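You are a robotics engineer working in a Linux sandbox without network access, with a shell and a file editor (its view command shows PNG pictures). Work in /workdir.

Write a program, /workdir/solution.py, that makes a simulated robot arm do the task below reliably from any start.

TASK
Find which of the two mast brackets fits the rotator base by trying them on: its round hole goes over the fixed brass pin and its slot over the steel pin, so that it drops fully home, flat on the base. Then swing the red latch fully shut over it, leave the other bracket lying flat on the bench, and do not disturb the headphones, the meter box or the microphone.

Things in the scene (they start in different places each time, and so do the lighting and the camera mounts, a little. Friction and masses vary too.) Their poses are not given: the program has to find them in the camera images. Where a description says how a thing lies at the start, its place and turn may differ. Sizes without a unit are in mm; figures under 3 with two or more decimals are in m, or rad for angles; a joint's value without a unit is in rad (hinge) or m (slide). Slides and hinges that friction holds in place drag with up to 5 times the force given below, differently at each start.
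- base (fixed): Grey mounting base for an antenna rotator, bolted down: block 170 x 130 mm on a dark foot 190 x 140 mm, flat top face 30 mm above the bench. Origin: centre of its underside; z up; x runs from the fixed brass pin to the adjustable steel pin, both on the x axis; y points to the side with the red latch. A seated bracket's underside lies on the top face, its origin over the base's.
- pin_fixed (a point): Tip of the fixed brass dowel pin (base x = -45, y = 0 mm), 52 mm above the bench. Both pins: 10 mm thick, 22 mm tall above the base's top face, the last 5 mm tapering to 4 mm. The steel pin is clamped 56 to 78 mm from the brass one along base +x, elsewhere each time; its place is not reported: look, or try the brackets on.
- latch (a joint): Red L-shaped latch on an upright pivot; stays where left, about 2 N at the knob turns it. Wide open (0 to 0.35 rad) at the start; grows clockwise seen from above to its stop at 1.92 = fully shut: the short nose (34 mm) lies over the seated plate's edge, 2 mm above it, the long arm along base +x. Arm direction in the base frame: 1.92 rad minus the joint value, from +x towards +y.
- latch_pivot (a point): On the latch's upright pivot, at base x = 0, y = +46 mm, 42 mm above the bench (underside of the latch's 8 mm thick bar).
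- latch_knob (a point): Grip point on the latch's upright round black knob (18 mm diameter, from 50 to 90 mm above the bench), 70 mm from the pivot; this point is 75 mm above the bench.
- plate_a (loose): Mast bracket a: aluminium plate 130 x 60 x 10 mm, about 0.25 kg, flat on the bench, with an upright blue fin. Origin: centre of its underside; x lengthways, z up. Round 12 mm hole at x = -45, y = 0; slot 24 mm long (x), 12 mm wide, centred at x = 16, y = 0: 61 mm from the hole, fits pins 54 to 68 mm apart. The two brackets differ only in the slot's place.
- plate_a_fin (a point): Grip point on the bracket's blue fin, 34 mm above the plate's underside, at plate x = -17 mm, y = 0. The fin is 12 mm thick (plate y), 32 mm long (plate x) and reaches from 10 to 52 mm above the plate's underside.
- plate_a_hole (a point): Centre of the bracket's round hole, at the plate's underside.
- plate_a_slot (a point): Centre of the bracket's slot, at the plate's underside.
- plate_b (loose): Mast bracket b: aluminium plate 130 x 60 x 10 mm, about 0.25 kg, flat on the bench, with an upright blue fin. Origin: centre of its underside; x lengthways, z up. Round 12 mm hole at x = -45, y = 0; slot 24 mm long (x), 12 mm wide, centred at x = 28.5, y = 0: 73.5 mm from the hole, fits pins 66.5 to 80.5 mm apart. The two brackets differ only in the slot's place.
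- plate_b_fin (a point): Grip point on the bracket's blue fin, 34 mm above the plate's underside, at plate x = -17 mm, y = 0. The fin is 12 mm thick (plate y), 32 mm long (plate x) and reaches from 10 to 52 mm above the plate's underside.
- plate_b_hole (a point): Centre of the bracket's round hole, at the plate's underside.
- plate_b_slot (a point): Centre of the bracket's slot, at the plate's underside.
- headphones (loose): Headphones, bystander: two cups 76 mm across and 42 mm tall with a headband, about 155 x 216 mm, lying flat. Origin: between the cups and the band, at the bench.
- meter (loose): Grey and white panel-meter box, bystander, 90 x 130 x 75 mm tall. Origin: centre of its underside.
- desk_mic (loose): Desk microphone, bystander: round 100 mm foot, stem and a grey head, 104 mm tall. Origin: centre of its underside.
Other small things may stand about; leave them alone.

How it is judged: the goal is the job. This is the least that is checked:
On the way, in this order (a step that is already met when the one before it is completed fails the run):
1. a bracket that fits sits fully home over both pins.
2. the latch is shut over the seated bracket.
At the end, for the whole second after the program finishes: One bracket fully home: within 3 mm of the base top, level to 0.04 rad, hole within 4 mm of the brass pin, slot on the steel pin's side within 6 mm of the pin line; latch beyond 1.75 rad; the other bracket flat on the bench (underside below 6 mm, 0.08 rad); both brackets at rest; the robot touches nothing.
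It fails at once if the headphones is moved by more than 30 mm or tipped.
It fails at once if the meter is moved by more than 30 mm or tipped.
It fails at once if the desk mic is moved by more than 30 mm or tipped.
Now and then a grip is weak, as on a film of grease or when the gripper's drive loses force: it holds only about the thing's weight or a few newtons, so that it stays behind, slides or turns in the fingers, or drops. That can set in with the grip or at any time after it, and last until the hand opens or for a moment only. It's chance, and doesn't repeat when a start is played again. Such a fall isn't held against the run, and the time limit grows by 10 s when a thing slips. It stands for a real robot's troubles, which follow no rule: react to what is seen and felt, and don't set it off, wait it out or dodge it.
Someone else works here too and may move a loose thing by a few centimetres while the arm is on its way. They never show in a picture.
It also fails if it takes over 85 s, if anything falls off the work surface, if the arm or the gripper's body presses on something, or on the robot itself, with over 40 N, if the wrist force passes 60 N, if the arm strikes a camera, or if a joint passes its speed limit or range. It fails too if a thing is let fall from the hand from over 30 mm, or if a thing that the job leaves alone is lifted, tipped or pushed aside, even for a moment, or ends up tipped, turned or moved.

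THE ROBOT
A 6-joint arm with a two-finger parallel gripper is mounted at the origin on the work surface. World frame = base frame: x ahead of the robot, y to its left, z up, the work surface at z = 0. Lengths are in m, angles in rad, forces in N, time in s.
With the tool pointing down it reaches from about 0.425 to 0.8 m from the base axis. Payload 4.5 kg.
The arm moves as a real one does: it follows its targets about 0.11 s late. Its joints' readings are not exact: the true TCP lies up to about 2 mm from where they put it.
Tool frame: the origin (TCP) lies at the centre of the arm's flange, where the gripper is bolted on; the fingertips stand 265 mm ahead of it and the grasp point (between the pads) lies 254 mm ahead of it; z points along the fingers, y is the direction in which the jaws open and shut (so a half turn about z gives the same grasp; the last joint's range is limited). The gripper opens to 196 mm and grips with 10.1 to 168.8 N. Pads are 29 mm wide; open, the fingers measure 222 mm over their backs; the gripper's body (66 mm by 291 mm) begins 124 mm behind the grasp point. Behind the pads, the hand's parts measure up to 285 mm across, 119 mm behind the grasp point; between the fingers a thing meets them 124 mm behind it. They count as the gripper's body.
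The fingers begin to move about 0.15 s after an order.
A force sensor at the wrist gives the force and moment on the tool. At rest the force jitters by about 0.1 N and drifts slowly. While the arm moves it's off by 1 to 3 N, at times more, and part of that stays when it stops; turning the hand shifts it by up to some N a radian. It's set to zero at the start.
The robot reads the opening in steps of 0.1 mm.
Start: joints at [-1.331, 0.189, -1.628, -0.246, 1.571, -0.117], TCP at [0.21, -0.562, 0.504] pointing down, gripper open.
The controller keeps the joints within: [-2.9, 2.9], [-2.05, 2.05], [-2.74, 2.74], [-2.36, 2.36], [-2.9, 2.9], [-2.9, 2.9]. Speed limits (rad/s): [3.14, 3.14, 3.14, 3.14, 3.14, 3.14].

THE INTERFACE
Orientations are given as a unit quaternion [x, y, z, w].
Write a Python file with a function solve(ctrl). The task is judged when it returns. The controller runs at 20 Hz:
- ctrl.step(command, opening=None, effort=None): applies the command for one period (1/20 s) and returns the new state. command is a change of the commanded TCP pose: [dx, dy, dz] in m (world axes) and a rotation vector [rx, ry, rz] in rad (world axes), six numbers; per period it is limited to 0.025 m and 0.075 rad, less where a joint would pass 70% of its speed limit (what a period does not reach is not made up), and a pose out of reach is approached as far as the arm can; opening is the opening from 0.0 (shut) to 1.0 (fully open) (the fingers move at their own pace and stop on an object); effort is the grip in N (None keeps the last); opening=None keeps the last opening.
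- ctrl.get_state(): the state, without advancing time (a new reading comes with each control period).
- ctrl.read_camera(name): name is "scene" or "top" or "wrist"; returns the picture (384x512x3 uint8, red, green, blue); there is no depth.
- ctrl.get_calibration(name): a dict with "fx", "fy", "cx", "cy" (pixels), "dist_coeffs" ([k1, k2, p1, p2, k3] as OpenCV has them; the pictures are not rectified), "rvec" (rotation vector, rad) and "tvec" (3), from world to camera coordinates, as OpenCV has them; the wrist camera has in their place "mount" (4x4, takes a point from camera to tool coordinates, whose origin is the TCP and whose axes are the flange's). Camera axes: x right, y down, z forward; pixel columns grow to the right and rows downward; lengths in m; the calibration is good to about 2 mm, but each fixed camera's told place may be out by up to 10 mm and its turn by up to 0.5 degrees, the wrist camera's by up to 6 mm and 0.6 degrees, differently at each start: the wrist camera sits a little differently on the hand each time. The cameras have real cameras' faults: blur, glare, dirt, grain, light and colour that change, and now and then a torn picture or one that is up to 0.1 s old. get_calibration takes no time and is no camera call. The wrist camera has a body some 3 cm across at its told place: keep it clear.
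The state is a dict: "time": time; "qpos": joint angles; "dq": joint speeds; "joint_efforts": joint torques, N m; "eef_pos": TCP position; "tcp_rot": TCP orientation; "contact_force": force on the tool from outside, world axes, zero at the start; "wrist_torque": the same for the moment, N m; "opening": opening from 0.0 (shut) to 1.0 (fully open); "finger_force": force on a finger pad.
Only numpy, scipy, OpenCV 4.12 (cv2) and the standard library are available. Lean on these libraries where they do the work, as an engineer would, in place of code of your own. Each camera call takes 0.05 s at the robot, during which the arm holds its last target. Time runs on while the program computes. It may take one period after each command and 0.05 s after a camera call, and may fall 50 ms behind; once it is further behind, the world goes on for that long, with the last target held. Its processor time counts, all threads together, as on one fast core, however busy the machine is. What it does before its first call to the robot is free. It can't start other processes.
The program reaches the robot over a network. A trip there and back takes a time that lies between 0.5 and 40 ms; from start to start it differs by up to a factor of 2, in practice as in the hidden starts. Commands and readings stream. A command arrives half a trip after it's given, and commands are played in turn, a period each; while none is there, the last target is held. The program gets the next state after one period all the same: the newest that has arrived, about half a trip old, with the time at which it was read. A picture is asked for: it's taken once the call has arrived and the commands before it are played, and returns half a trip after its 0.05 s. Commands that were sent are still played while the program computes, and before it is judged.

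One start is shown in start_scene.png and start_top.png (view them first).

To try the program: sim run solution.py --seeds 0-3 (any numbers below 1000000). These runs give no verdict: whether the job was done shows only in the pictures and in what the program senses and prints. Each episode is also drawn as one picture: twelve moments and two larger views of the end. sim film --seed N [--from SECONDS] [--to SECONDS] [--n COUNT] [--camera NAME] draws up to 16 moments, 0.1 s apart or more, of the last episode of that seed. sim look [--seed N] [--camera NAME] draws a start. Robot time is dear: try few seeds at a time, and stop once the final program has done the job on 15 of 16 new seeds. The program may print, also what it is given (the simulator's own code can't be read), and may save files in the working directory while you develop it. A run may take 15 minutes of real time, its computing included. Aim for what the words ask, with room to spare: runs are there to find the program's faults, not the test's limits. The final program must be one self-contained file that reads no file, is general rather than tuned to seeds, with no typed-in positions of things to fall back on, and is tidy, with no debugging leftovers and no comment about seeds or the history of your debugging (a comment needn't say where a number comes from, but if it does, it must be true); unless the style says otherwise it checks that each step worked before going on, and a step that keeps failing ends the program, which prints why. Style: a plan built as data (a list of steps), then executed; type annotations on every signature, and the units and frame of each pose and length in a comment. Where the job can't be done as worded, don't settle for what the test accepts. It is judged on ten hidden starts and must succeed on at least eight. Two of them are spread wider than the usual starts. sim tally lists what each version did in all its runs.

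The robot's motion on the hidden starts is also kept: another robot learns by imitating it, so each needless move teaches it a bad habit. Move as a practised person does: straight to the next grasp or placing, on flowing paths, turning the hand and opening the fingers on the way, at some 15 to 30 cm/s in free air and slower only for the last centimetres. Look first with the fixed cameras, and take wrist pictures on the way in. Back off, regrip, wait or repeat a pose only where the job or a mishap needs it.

View /workdir/start_scene.png

View /workdir/start_top.png

```bash
cd /workdir; ls -la; sim --help; sim run --help; sim look --help; sim film --help; nproc; python3 -c "import sys,numpy,scipy,cv2;print(sys.version,numpy.__version__,scipy.__version__,cv2.__version__)"; pip list 2>/dev/null
```

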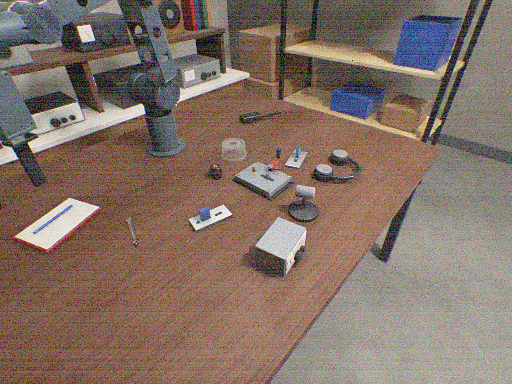

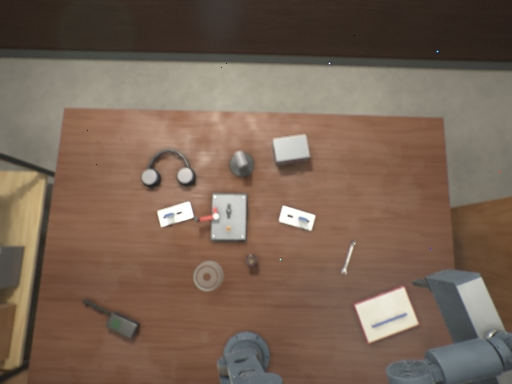

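```text
total 708
drwxr-xr-x  3 agent agent   4096 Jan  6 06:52 .
drwxr-xr-x 23 root  root    4096 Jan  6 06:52 ..
drwxr-xr-x  2 agent agent   4096 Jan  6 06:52 pics
-rw-r--r--  1 agent agent 497247 Jan  1  1970 start_scene.png
-rw-r--r--  1 agent agent 209126 Jan  1  1970 start_top.png
usage: sim [-h] {run,look,film,tally} ...

positional arguments:
  {run,look,film,tally}

options:
  -h, --help            show this help message and exit
usage: sim run [-h] [--seeds SEEDS] [--film] program

positional arguments:
  program

options:
  -h, --help     show this help message and exit
  --seeds SEEDS
  --film
usage: sim look [-h] [--seed SEED] [--camera CAMERA]

options:
  -h, --help       show this help message and exit
  --seed SEED
  --camera CAMERA
usage: sim film [-h] [--seed SEED] [--from START] [--to STOP] [--n N]
                [--camera CAMERA]

options:
  -h, --help       show this help message and exit
  --seed SEED
  --from START
  --to STOP
  --n N
  --camera CAMERA
4
3.13.15 (main, Aug  5 2026, 12:25:43) [GCC 15.3.0] 2.3.5 1.16.1 4.12.0
```

```bash
cd /workdir; ls pics; for s in 0 1 2 3; do sim look --seed $s; done; sim look --seed 0 --camera wrist; ls pics; sim tally
```

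```text
picture: /workdir/pics/look_1.png
picture: /workdir/pics/look_2.png
picture: /workdir/pics/look_3.png
picture: /workdir/pics/look_4.png
picture: /workdir/pics/look_5.png
look_1.png
look_2.png
look_3.png
look_4.png
look_5.png
no runs yet
```

View /workdir/pics/look_1.png

View /workdir/pics/look_5.png

View /workdir/pics/look_3.png

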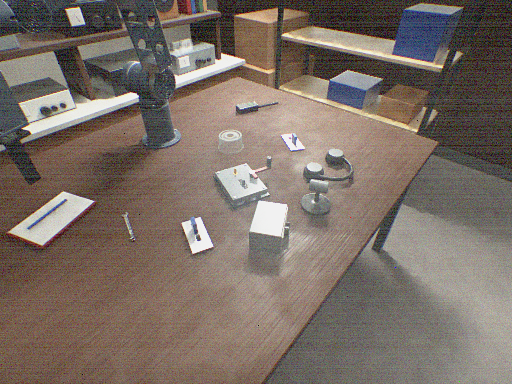

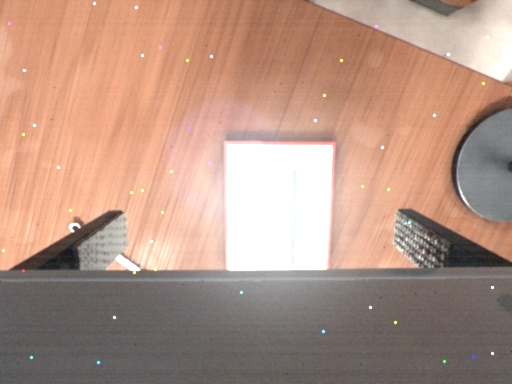

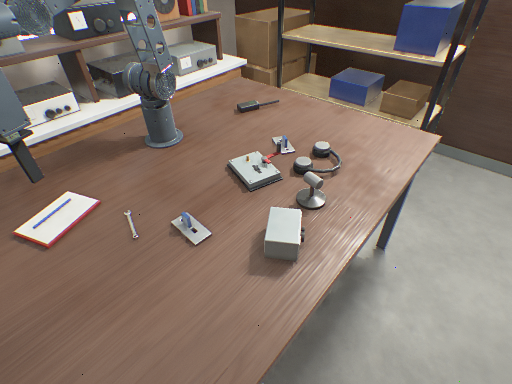

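```bash
cd /workdir; python3 -c "
import cv2,numpy as np
ims=[cv2.imread(f'pics/look_{i}.png') for i in range(6,18)]
print(ims[0].shape)
for i,m in enumerate(ims): cv2.imwrite(f'data/look_top_{i}.png',m)
c=[cv2.resize(m[100:320,110:390],None,fx=2,fy=2,interpolation=cv2.INTER_CUBIC) for m in ims]
cv2.imwrite('pics/m.png',np.vstack([np.hstack(c[i:i+3]) for i in range(0,12,3)]))"
```

View /workdir/pics/m.png

```text
(384, 512, 3)
```

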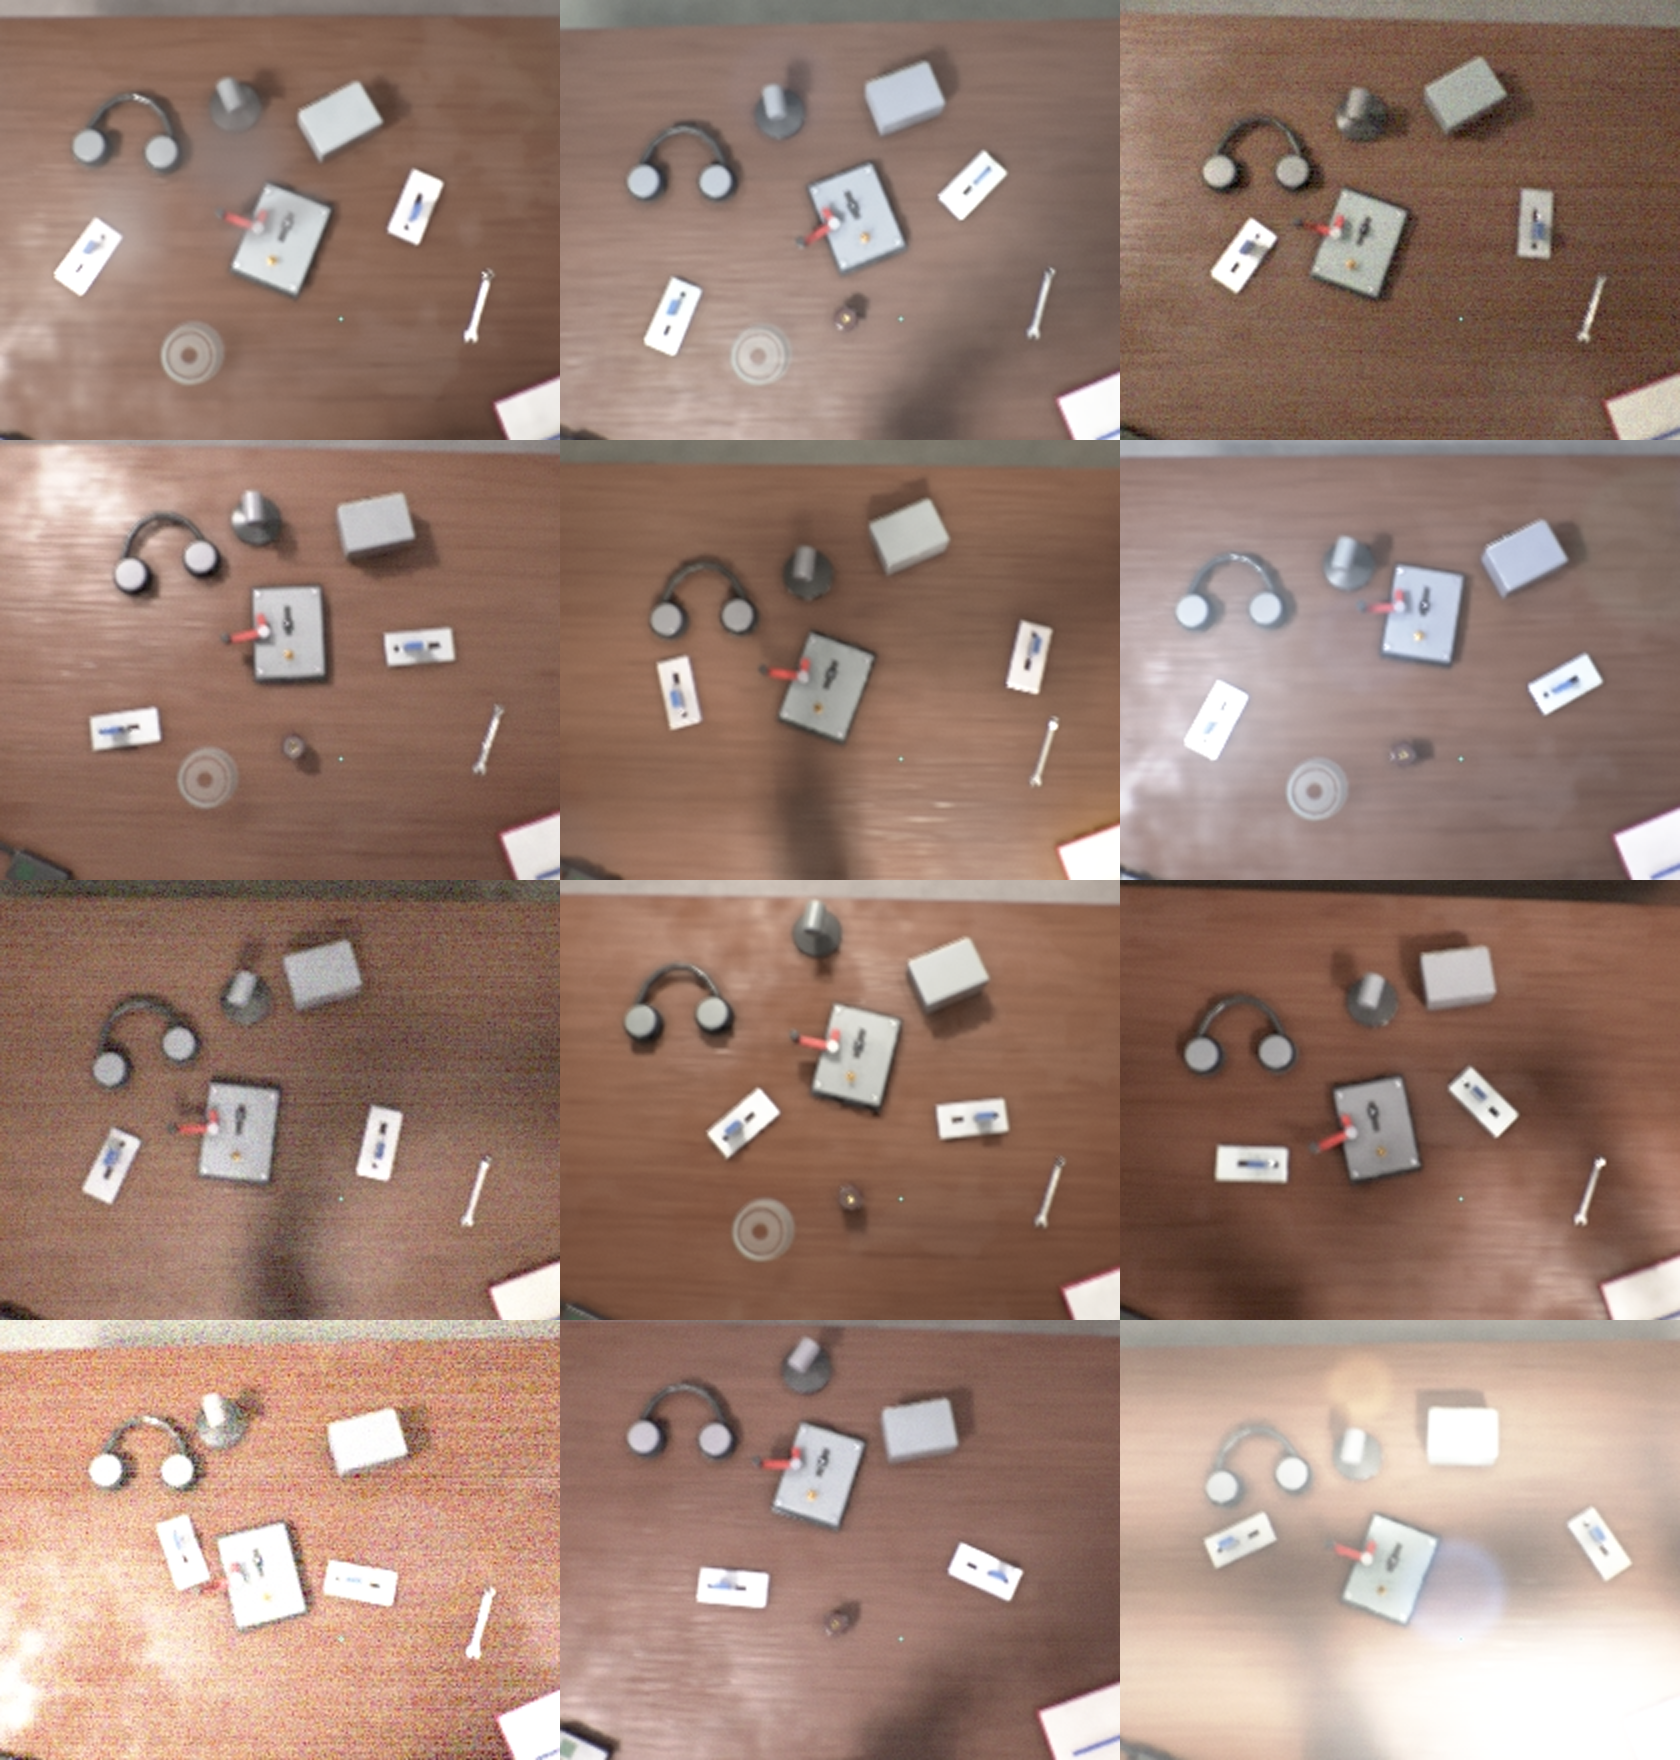

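```bash
cd /workdir; cat > dev/probe1.py <<'E'
import numpy as np, cv2, pickle, time
from scipy.spatial.transform import Rotation as R
def solve(ctrl):
    cal={n:ctrl.get_calibration(n) for n in ("scene","top","wrist")}
    log=[];pics=[]
    def pic(n):
        s0=ctrl.get_state(); im=ctrl.read_camera(n); pics.append((n,im,s0,ctrl.get_state(),len(log)))
    for i in range(3): pic('top'); pic('scene')
    s=ctrl.get_state(); p=s['eef_pos'].copy(); r=R.from_quat(s['tcp_rot'])
    def back(u,v,z):
        c=cal['top'];K=np.array([[c['fx'],0,c['cx']],[0,c['fy'],c['cy']],[0,0,1]])
        d=np.r_[cv2.undistortPoints(np.array([[[u,v]]],float),K,c['dist_coeffs']).ravel(),1]
        Rm=cv2.Rodrigues(c['rvec'])[0];o=-Rm.T@c['tvec'];d=Rm.T@d
        return o+d*(z-o[2])/d[2]
    b=back(110+282/2,100+238/2,.03);pr=back(110+415/2,100+207/2,.01);pl=back(110+88/2,100+256/2,.01)
    print(b,pr,pl)
    def go(t,yaw,every=0):
        nonlocal p,r
        r1=R.from_euler('z',yaw)*R.from_euler('x',np.pi); w=(r1*r.inv()).as_rotvec(); d=np.array(t)-p
        n=int(max(np.linalg.norm(d)/.2,np.linalg.norm(w)/.9,.5)*20)
        f=lambda u:3*u*u-2*u**3
        for i in range(n):
            k=f((i+1)/n)-f(i/n); s=ctrl.step(np.r_[d*k,w*k],opening=.2); p=p+d*k; log.append((p.copy(),s))
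            if every and i%every==every-1: pic('wrist')
        r=r1
        for i in range(8): log.append((p.copy(),ctrl.step(np.zeros(6))))
        pic('wrist');pic('wrist')
    go([pr[0]-.05,pr[1],.46],-.4,5)
    go([pr[0],pr[1],.35],-.35)
    go([b[0],b[1],.40],-.33,5)
    go([b[0]-.017,b[1],.36],-.33)
    go([b[0]-.017,b[1],.40],1.2)
    go([pl[0],pl[1],.40],2.55,5)
    go([pl[0],pl[1],.33],2.55)
    pickle.dump((cal,log,pics),open('data/probe1.pkl','wb'))
E
sim run dev/probe1.py --seeds 0; python3 -c "
import pickle,cv2,numpy as np
cal,log,pics=pickle.load(open('data/probe1.pkl','rb'))
for i,(n,im,a,b,k) in enumerate(pics): print(i,n,round(a['time'],3),round(b['time'],3),a['eef_pos'].round(4),b['eef_pos'].round(4),a['qpos'].round(2))
w=[p[1][...,::-1] for p in pics if p[0]=='wrist']
w+= [w[0]*0]*(-len(w)%6)
cv2.imwrite('pics/m.png',cv2.resize(np.vstack([np.hstack(w[i:i+6]) for i in range(0,len(w),6)]),None,fx=.6,fy=.6,interpolation=cv2.INTER_AREA))
for p,s in log[:60]: print(round(s['time'],3),p.round(4),(s['eef_pos']-p).round(4),s['contact_force'].round(2),round(s['opening'],3))
"
```

View /workdir/pics/m.png

```text
seed 0: ran (14.67 s)
  peaks (forces smoothed over 0.04 s; joint_speed as a share of its limit): {'wrist_N': 4.91, 'joint_speed': 0.43}
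  printed:
    [ 0.50177609 -0.01203125  0.03      ] [ 0.56007439 -0.26662498  0.01      ] [0.47225588 0.35644301 0.01      ]
seed 0 drawn, picture: /workdir/pics/film_2_0.png
1 run
0 top 0.0 0.05 [ 0.2096 -0.5622  0.503 ] [ 0.2096 -0.5622  0.503 ] [-1.33  0.19 -1.63 -0.25  1.57 -0.12]
1 scene 0.05 0.1 [ 0.2096 -0.5622  0.503 ] [ 0.2096 -0.5622  0.503 ] [-1.33  0.19 -1.63 -0.25  1.57 -0.12]
2 top 0.1 0.158 [ 0.2096 -0.5622  0.503 ] [ 0.2096 -0.5622  0.503 ] [-1.33  0.19 -1.63 -0.25  1.57 -0.12]
3 scene 0.158 0.208 [ 0.2096 -0.5622  0.503 ] [ 0.2096 -0.5622  0.503 ] [-1.33  0.19 -1.63 -0.25  1.57 -0.12]
4 top 0.208 0.258 [ 0.2096 -0.5622  0.503 ] [ 0.2096 -0.5622  0.503 ] [-1.33  0.19 -1.63 -0.25  1.57 -0.12]
5 scene 0.258 0.308 [ 0.2096 -0.5622  0.503 ] [ 0.2096 -0.5622  0.503 ] [-1.33  0.19 -1.63 -0.25  1.57 -0.12]
6 wrist 0.558 0.617 [ 0.2143 -0.5577  0.5022] [ 0.2179 -0.5541  0.5019] [-1.32  0.18 -1.64 -0.25  1.57 -0.12]
7 wrist 0.867 0.917 [ 0.2387 -0.5337  0.4995] [ 0.2454 -0.5271  0.4985] [-1.27  0.15 -1.69 -0.27  1.57 -0.14]
8 wrist 1.167 1.217 [ 0.2787 -0.4944  0.4939] [ 0.2877 -0.4856  0.4926] [-1.18  0.11 -1.75 -0.29  1.57 -0.15]
9 wrist 1.467 1.517 [ 0.3282 -0.4458  0.4869] [ 0.3384 -0.4358  0.4854] [-1.06  0.08 -1.81 -0.32  1.57 -0.17]
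10 wrist 1.767 1.825 [ 0.3813 -0.3933  0.4796] [ 0.3927 -0.3817  0.4785] [-0.93  0.07 -1.85 -0.35  1.57 -0.18]
11 wrist 2.075 2.125 [ 0.4317 -0.3431  0.4727] [ 0.4406 -0.3342  0.471 ] [-0.8   0.09 -1.85 -0.37  1.57 -0.19]
12 wrist 2.375 2.425 [ 0.4738 -0.3015  0.4662] [ 0.4805 -0.295   0.4652] [-0.69  0.12 -1.84 -0.39  1.57 -0.19]
13 wrist 2.675 2.725 [ 0.5018 -0.2745  0.4621] [ 0.505  -0.2714  0.4616] [-0.62  0.15 -1.82 -0.4   1.57 -0.2 ]
14 wrist 3.225 3.283 [ 0.51   -0.2667  0.4608] [ 0.51   -0.2667  0.4608] [-0.6   0.16 -1.81 -0.4   1.57 -0.2 ]
15 wrist 3.283 3.333 [ 0.51   -0.2667  0.4608] [ 0.51   -0.2667  0.4608] [-0.6   0.16 -1.81 -0.4   1.57 -0.2 ]
16 wrist 4.333 4.383 [ 0.56   -0.2666  0.351 ] [ 0.56   -0.2666  0.351 ] [-0.56  0.43 -1.85 -0.71  1.57 -0.21]
17 wrist 4.383 4.433 [ 0.56   -0.2666  0.351 ] [ 0.56   -0.2666  0.351 ] [-0.56  0.43 -1.85 -0.71  1.57 -0.21]
18 wrist 4.683 4.733 [ 0.5579 -0.2564  0.3523] [ 0.5564 -0.2498  0.3536] [-0.55  0.41 -1.87 -0.71  1.57 -0.2 ]
19 wrist 4.983 5.042 [ 0.547  -0.2083  0.3622] [ 0.5438 -0.1942  0.3651] [-0.48  0.33 -1.95 -0.72  1.57 -0.14]
20 wrist 5.292 5.342 [ 0.5313 -0.1391  0.3761] [ 0.5281 -0.1251  0.379 ] [-0.38  0.22 -2.05 -0.71  1.57 -0.04]
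21 wrist 5.592 5.642 [ 0.5153 -0.0699  0.3897] [ 0.5127 -0.0584  0.392 ] [-0.27  0.13 -2.12 -0.68  1.57  0.06]
22 wrist 5.892 5.942 [ 0.5042 -0.0224  0.3989] [ 0.5031 -0.0175  0.3998] [-0.18  0.07 -2.14 -0.65  1.57  0.15]
23 wrist 6.392 6.45 [ 0.5018 -0.0122  0.4007] [ 0.5018 -0.0122  0.4007] [-0.16  0.06 -2.15 -0.64  1.57  0.17]
24 wrist 6.45 6.5 [ 0.5018 -0.0122  0.4007] [ 0.5018 -0.0121  0.4007] [-0.16  0.06 -2.15 -0.64  1.57  0.17]
25 wrist 7.4 7.45 [ 0.4848 -0.0119  0.3611] [ 0.4848 -0.012   0.361 ] [-0.17  0.11 -2.27 -0.8   1.57  0.16]
26 wrist 7.45 7.5 [ 0.4848 -0.012   0.361 ] [ 0.4848 -0.012   0.3609] [-0.17  0.11 -2.27 -0.8   1.57  0.16]
27 wrist 9.6 9.658 [ 0.4848 -0.012   0.4005] [ 0.4848 -0.012   0.4006] [-0.17  0.02 -2.19 -0.64  1.57 -1.37]
28 wrist 9.658 9.708 [ 0.4848 -0.012   0.4006] [ 0.4848 -0.012   0.4007] [-0.17  0.02 -2.19 -0.64  1.57 -1.37]
29 wrist 9.958 10.008 [ 0.4847 -0.0043  0.4012] [0.4847 0.0008 0.4014] [-0.15  0.02 -2.19 -0.64  1.57 -1.38]
30 wrist 10.258 10.308 [0.4831 0.0352 0.4012] [0.4825 0.0457 0.4012] [-0.07  0.01 -2.2  -0.64  1.57 -1.45]
31 wrist 10.558 10.608 [0.4808 0.0977 0.4013] [0.4803 0.1114 0.4014] [ 0.06  0.03 -2.18 -0.64  1.57 -1.55]
32 wrist 10.858 10.917 [0.4783 0.1721 0.4014] [0.4777 0.1888 0.4014] [ 0.21  0.08 -2.13 -0.63  1.57 -1.67]
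33 wrist 11.167 11.217 [0.4758 0.2465 0.4015] [0.4753 0.2598 0.4015] [ 0.35  0.15 -2.05 -0.62  1.57 -1.8 ]
34 wrist 11.467 11.517 [0.4735 0.3092 0.4015] [0.4731 0.319  0.4015] [ 0.45  0.22 -1.96 -0.6   1.57 -1.92]
35 wrist 11.767 11.817 [0.4723 0.3483 0.4011] [0.4722 0.3522 0.401 ] [ 0.52  0.27 -1.89 -0.59  1.57 -2.  ]
36 wrist 12.267 12.325 [0.4723 0.3563 0.4008] [0.4723 0.3563 0.4008] [ 0.53  0.28 -1.87 -0.58  1.57 -2.02]
37 wrist 12.325 12.375 [0.4723 0.3563 0.4008] [0.4723 0.3564 0.4008] [ 0.53  0.28 -1.87 -0.58  1.57 -2.02]
38 wrist 13.275 13.325 [0.4723 0.3565 0.3311] [0.4723 0.3565 0.3311] [ 0.53  0.41 -1.97 -0.81  1.57 -2.02]
39 wrist 13.325 13.375 [0.4723 0.3565 0.3311] [0.4723 0.3565 0.3311] [ 0.53  0.41 -1.97 -0.81  1.57 -2.02]
0.358 [ 0.2101 -0.5617  0.5029] [-0.0005 -0.0005  0.0001] [ 0.01 -0.37 -0.01] 1.0
0.408 [ 0.2116 -0.5603  0.5027] [-0.0019 -0.0019  0.0003] [-1.05 -0.74  0.83] 1.0
0.458 [ 0.214  -0.5579  0.5024] [-0.0036 -0.0037  0.0003] [-1.1  -1.06 -0.08] 1.0
0.508 [ 0.2172 -0.5547  0.5019] [-0.0054 -0.0054  0.0005] [-1.38 -0.69 -0.38] 0.975
0.558 [ 0.2213 -0.5506  0.5013] [-0.0071 -0.0071  0.0009] [-1.57 -0.36 -0.56] 0.93
0.667 [ 0.2262 -0.5458  0.5006] [-0.006  -0.006   0.0011] [-1.08 -0.38  0.28] 0.813
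0.717 [ 0.2318 -0.5403  0.4998] [-0.0089 -0.0089  0.0017] [-2.25 -1.75 -0.08] 0.757
0.767 [ 0.2381 -0.5341  0.4989] [-0.011  -0.0109  0.0021] [-2.74 -1.37  1.19] 0.7
0.817 [ 0.2451 -0.5273  0.4979] [-0.0126 -0.0125  0.0024] [-2.32 -0.93  0.53] 0.644
0.867 [ 0.2526 -0.5199  0.4969] [-0.0139 -0.0137  0.0026] [-1.24 -1.24 -0.67] 0.588
0.967 [ 0.2606 -0.512   0.4957] [-0.0104 -0.0103  0.0022] [-1.7  -0.92 -0.87] 0.475
1.017 [ 0.2692 -0.5036  0.4945] [-0.014  -0.0139  0.0028] [-1.46 -1.74  0.02] 0.418
1.067 [ 0.2781 -0.4948  0.4932] [-0.0162 -0.0161  0.0032] [-1.75 -0.04  0.19] 0.362
1.117 [ 0.2875 -0.4856  0.4919] [-0.0175 -0.0175  0.0034] [-1.81 -0.03 -0.14] 0.305
1.167 [ 0.2972 -0.476   0.4905] [-0.0185 -0.0184  0.0035] [-0.47 -0.56 -0.72] 0.249
1.267 [ 0.3072 -0.4662  0.489 ] [-0.0132 -0.0132  0.0027] [-1.5  -0.05 -0.3 ] 0.206
1.317 [ 0.3174 -0.4561  0.4876] [-0.0172 -0.0171  0.0033] [-3.78 -1.94 -0.41] 0.202
1.367 [ 0.3279 -0.4459  0.4861] [-0.0193 -0.0192  0.0037] [-1.88  0.71 -0.62] 0.201
1.417 [ 0.3384 -0.4355  0.4846] [-0.0204 -0.0203  0.0038] [-1.64 -0.44 -1.15] 0.2
1.467 [ 0.3491 -0.425   0.483 ] [-0.0209 -0.0208  0.0039] [-0.65 -0.26 -0.4 ] 0.2
1.567 [ 0.3598 -0.4144  0.4815] [-0.0145 -0.0144  0.0028] [-2.   -0.09 -0.38] 0.2
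1.617 [ 0.3706 -0.4039  0.48  ] [-0.0183 -0.0182  0.0035] [-2.94 -1.34  0.86] 0.2
1.667 [ 0.3812 -0.3934  0.4784] [-0.0202 -0.02    0.0038] [-1.04 -1.56  0.29] 0.2
1.717 [ 0.3918 -0.383   0.4769] [-0.0208 -0.0207  0.0039] [-0.18  0.93 -0.43] 0.2
1.767 [ 0.4022 -0.3727  0.4754] [-0.0209 -0.0206  0.0041] [-1.04  1.59 -1.54] 0.2
1.875 [ 0.4125 -0.3626  0.474 ] [-0.0137 -0.0129  0.0038] [-1.25 -0.3  -0.16] 0.2
1.925 [ 0.4225 -0.3528  0.4725] [-0.0174 -0.0166  0.0044] [-1.69 -1.63  0.15] 0.2
1.975 [ 0.4322 -0.3433  0.4712] [-0.0189 -0.0181  0.0047] [-1.54 -1.7   0.18] 0.2
2.025 [ 0.4415 -0.334   0.4698] [-0.0191 -0.0183  0.0047] [ 0.11 -0.01 -0.28] 0.2
2.075 [ 0.4505 -0.3252  0.4685] [-0.0188 -0.0178  0.0042] [-0.71  0.16 -0.56] 0.2
2.175 [ 0.459  -0.3168  0.4673] [-0.0125 -0.0113  0.0027] [-2.16  0.14 -0.49] 0.2
2.225 [ 0.4671 -0.3089  0.4662] [-0.0148 -0.0137  0.0031] [-2.87 -1.66  0.42] 0.2
2.275 [ 0.4746 -0.3015  0.4651] [-0.0154 -0.0144  0.0033] [-0.65  0.09  0.54] 0.2
2.325 [ 0.4815 -0.2947  0.4641] [-0.0149 -0.014   0.0032] [-0.46  0.85  0.28] 0.2
2.375 [ 0.4878 -0.2885  0.4632] [-0.014  -0.013   0.0031] [-1.3   0.08 -0.18] 0.2
2.475 [ 0.4934 -0.283   0.4624] [-0.0086 -0.0076  0.0021] [-1.32  0.36 -0.56] 0.2
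2.525 [ 0.4983 -0.2782  0.4617] [-0.0095 -0.0087  0.0023] [-2.24 -0.91  0.06] 0.2
2.575 [ 0.5024 -0.2742  0.4611] [-0.0091 -0.0085  0.0023] [-1.09 -0.32  0.33] 0.2
2.625 [ 0.5057 -0.2709  0.4606] [-0.0079 -0.0074  0.0021] [-0.16 -0.   -0.28] 0.2
2.675 [ 0.5081 -0.2686  0.4603] [-0.0063 -0.006   0.0018] [ 0.05  1.01 -0.54] 0.2
2.775 [ 0.5096 -0.2671  0.4601] [-0.0027 -0.0024  0.0011] [-0.17  0.62 -1.01] 0.2
2.825 [ 0.5101 -0.2666  0.46  ] [-0.0018 -0.0017  0.001 ] [-0.66  0.34 -0.03] 0.2
2.875 [ 0.5101 -0.2666  0.46  ] [-0.0009 -0.0008  0.0009] [-0.34  0.06 -0.37] 0.2
2.925 [ 0.5101 -0.2666  0.46  ] [-0.0004 -0.0003  0.0008] [-0.09  0.09 -0.32] 0.2
2.975 [ 0.5101 -0.2666  0.46  ] [-0.0002 -0.0001  0.0008] [-0.69 -0.05 -0.07] 0.2
3.025 [ 0.5101 -0.2666  0.46  ] [-0.0001 -0.0001  0.0008] [-0.65  0.01 -0.08] 0.2
3.075 [ 0.5101 -0.2666  0.46  ] [-0.0001 -0.0001  0.0008] [-0.61 -0.05 -0.23] 0.2
3.125 [ 0.5101 -0.2666  0.46  ] [-0.0001 -0.0001  0.0008] [-0.56  0.11 -0.28] 0.2
3.175 [ 0.5101 -0.2666  0.46  ] [-0.0001 -0.0001  0.0008] [-0.7  -0.03 -0.28] 0.2
3.225 [ 0.5101 -0.2666  0.46  ] [-0.0001 -0.0001  0.0008] [-0.55 -0.1  -0.19] 0.2
3.383 [ 0.5111 -0.2666  0.4578] [-0.001  -0.0001  0.0029] [-1.32  0.07  0.07] 0.2
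3.433 [ 0.5138 -0.2666  0.4519] [-0.0031 -0.0001  0.0085] [-2.12  0.1   1.98] 0.2
3.483 [ 0.5179 -0.2666  0.4428] [-0.0057 -0.0002  0.0153] [-2.26  0.51  3.34] 0.2
3.533 [ 0.523  -0.2666  0.4315] [-0.008  -0.0003  0.021 ] [-1.51  0.17  1.93] 0.2
3.583 [ 0.5289 -0.2666  0.4186] [-0.0099 -0.0003  0.0252] [-1.87 -0.26  2.18] 0.2
3.633 [ 0.5351 -0.2666  0.405 ] [-0.0111 -0.0004  0.0278] [-2.38 -0.33 -0.09] 0.2
3.683 [ 0.5413 -0.2666  0.3914] [-0.0116 -0.0004  0.0289] [-1.13 -0.34  0.99] 0.2
3.733 [ 0.5471 -0.2666  0.3785] [-0.0115 -0.0004  0.0284] [-0.9  -0.15 -0.01] 0.2
3.783 [ 0.5523 -0.2666  0.3672] [-0.0107 -0.0004  0.0262] [-0.36 -0.62  0.08] 0.2
3.833 [ 0.5564 -0.2666  0.3581] [-0.0092 -0.0004  0.0226] [ 0.51 -0.48 -1.06] 0.2
```

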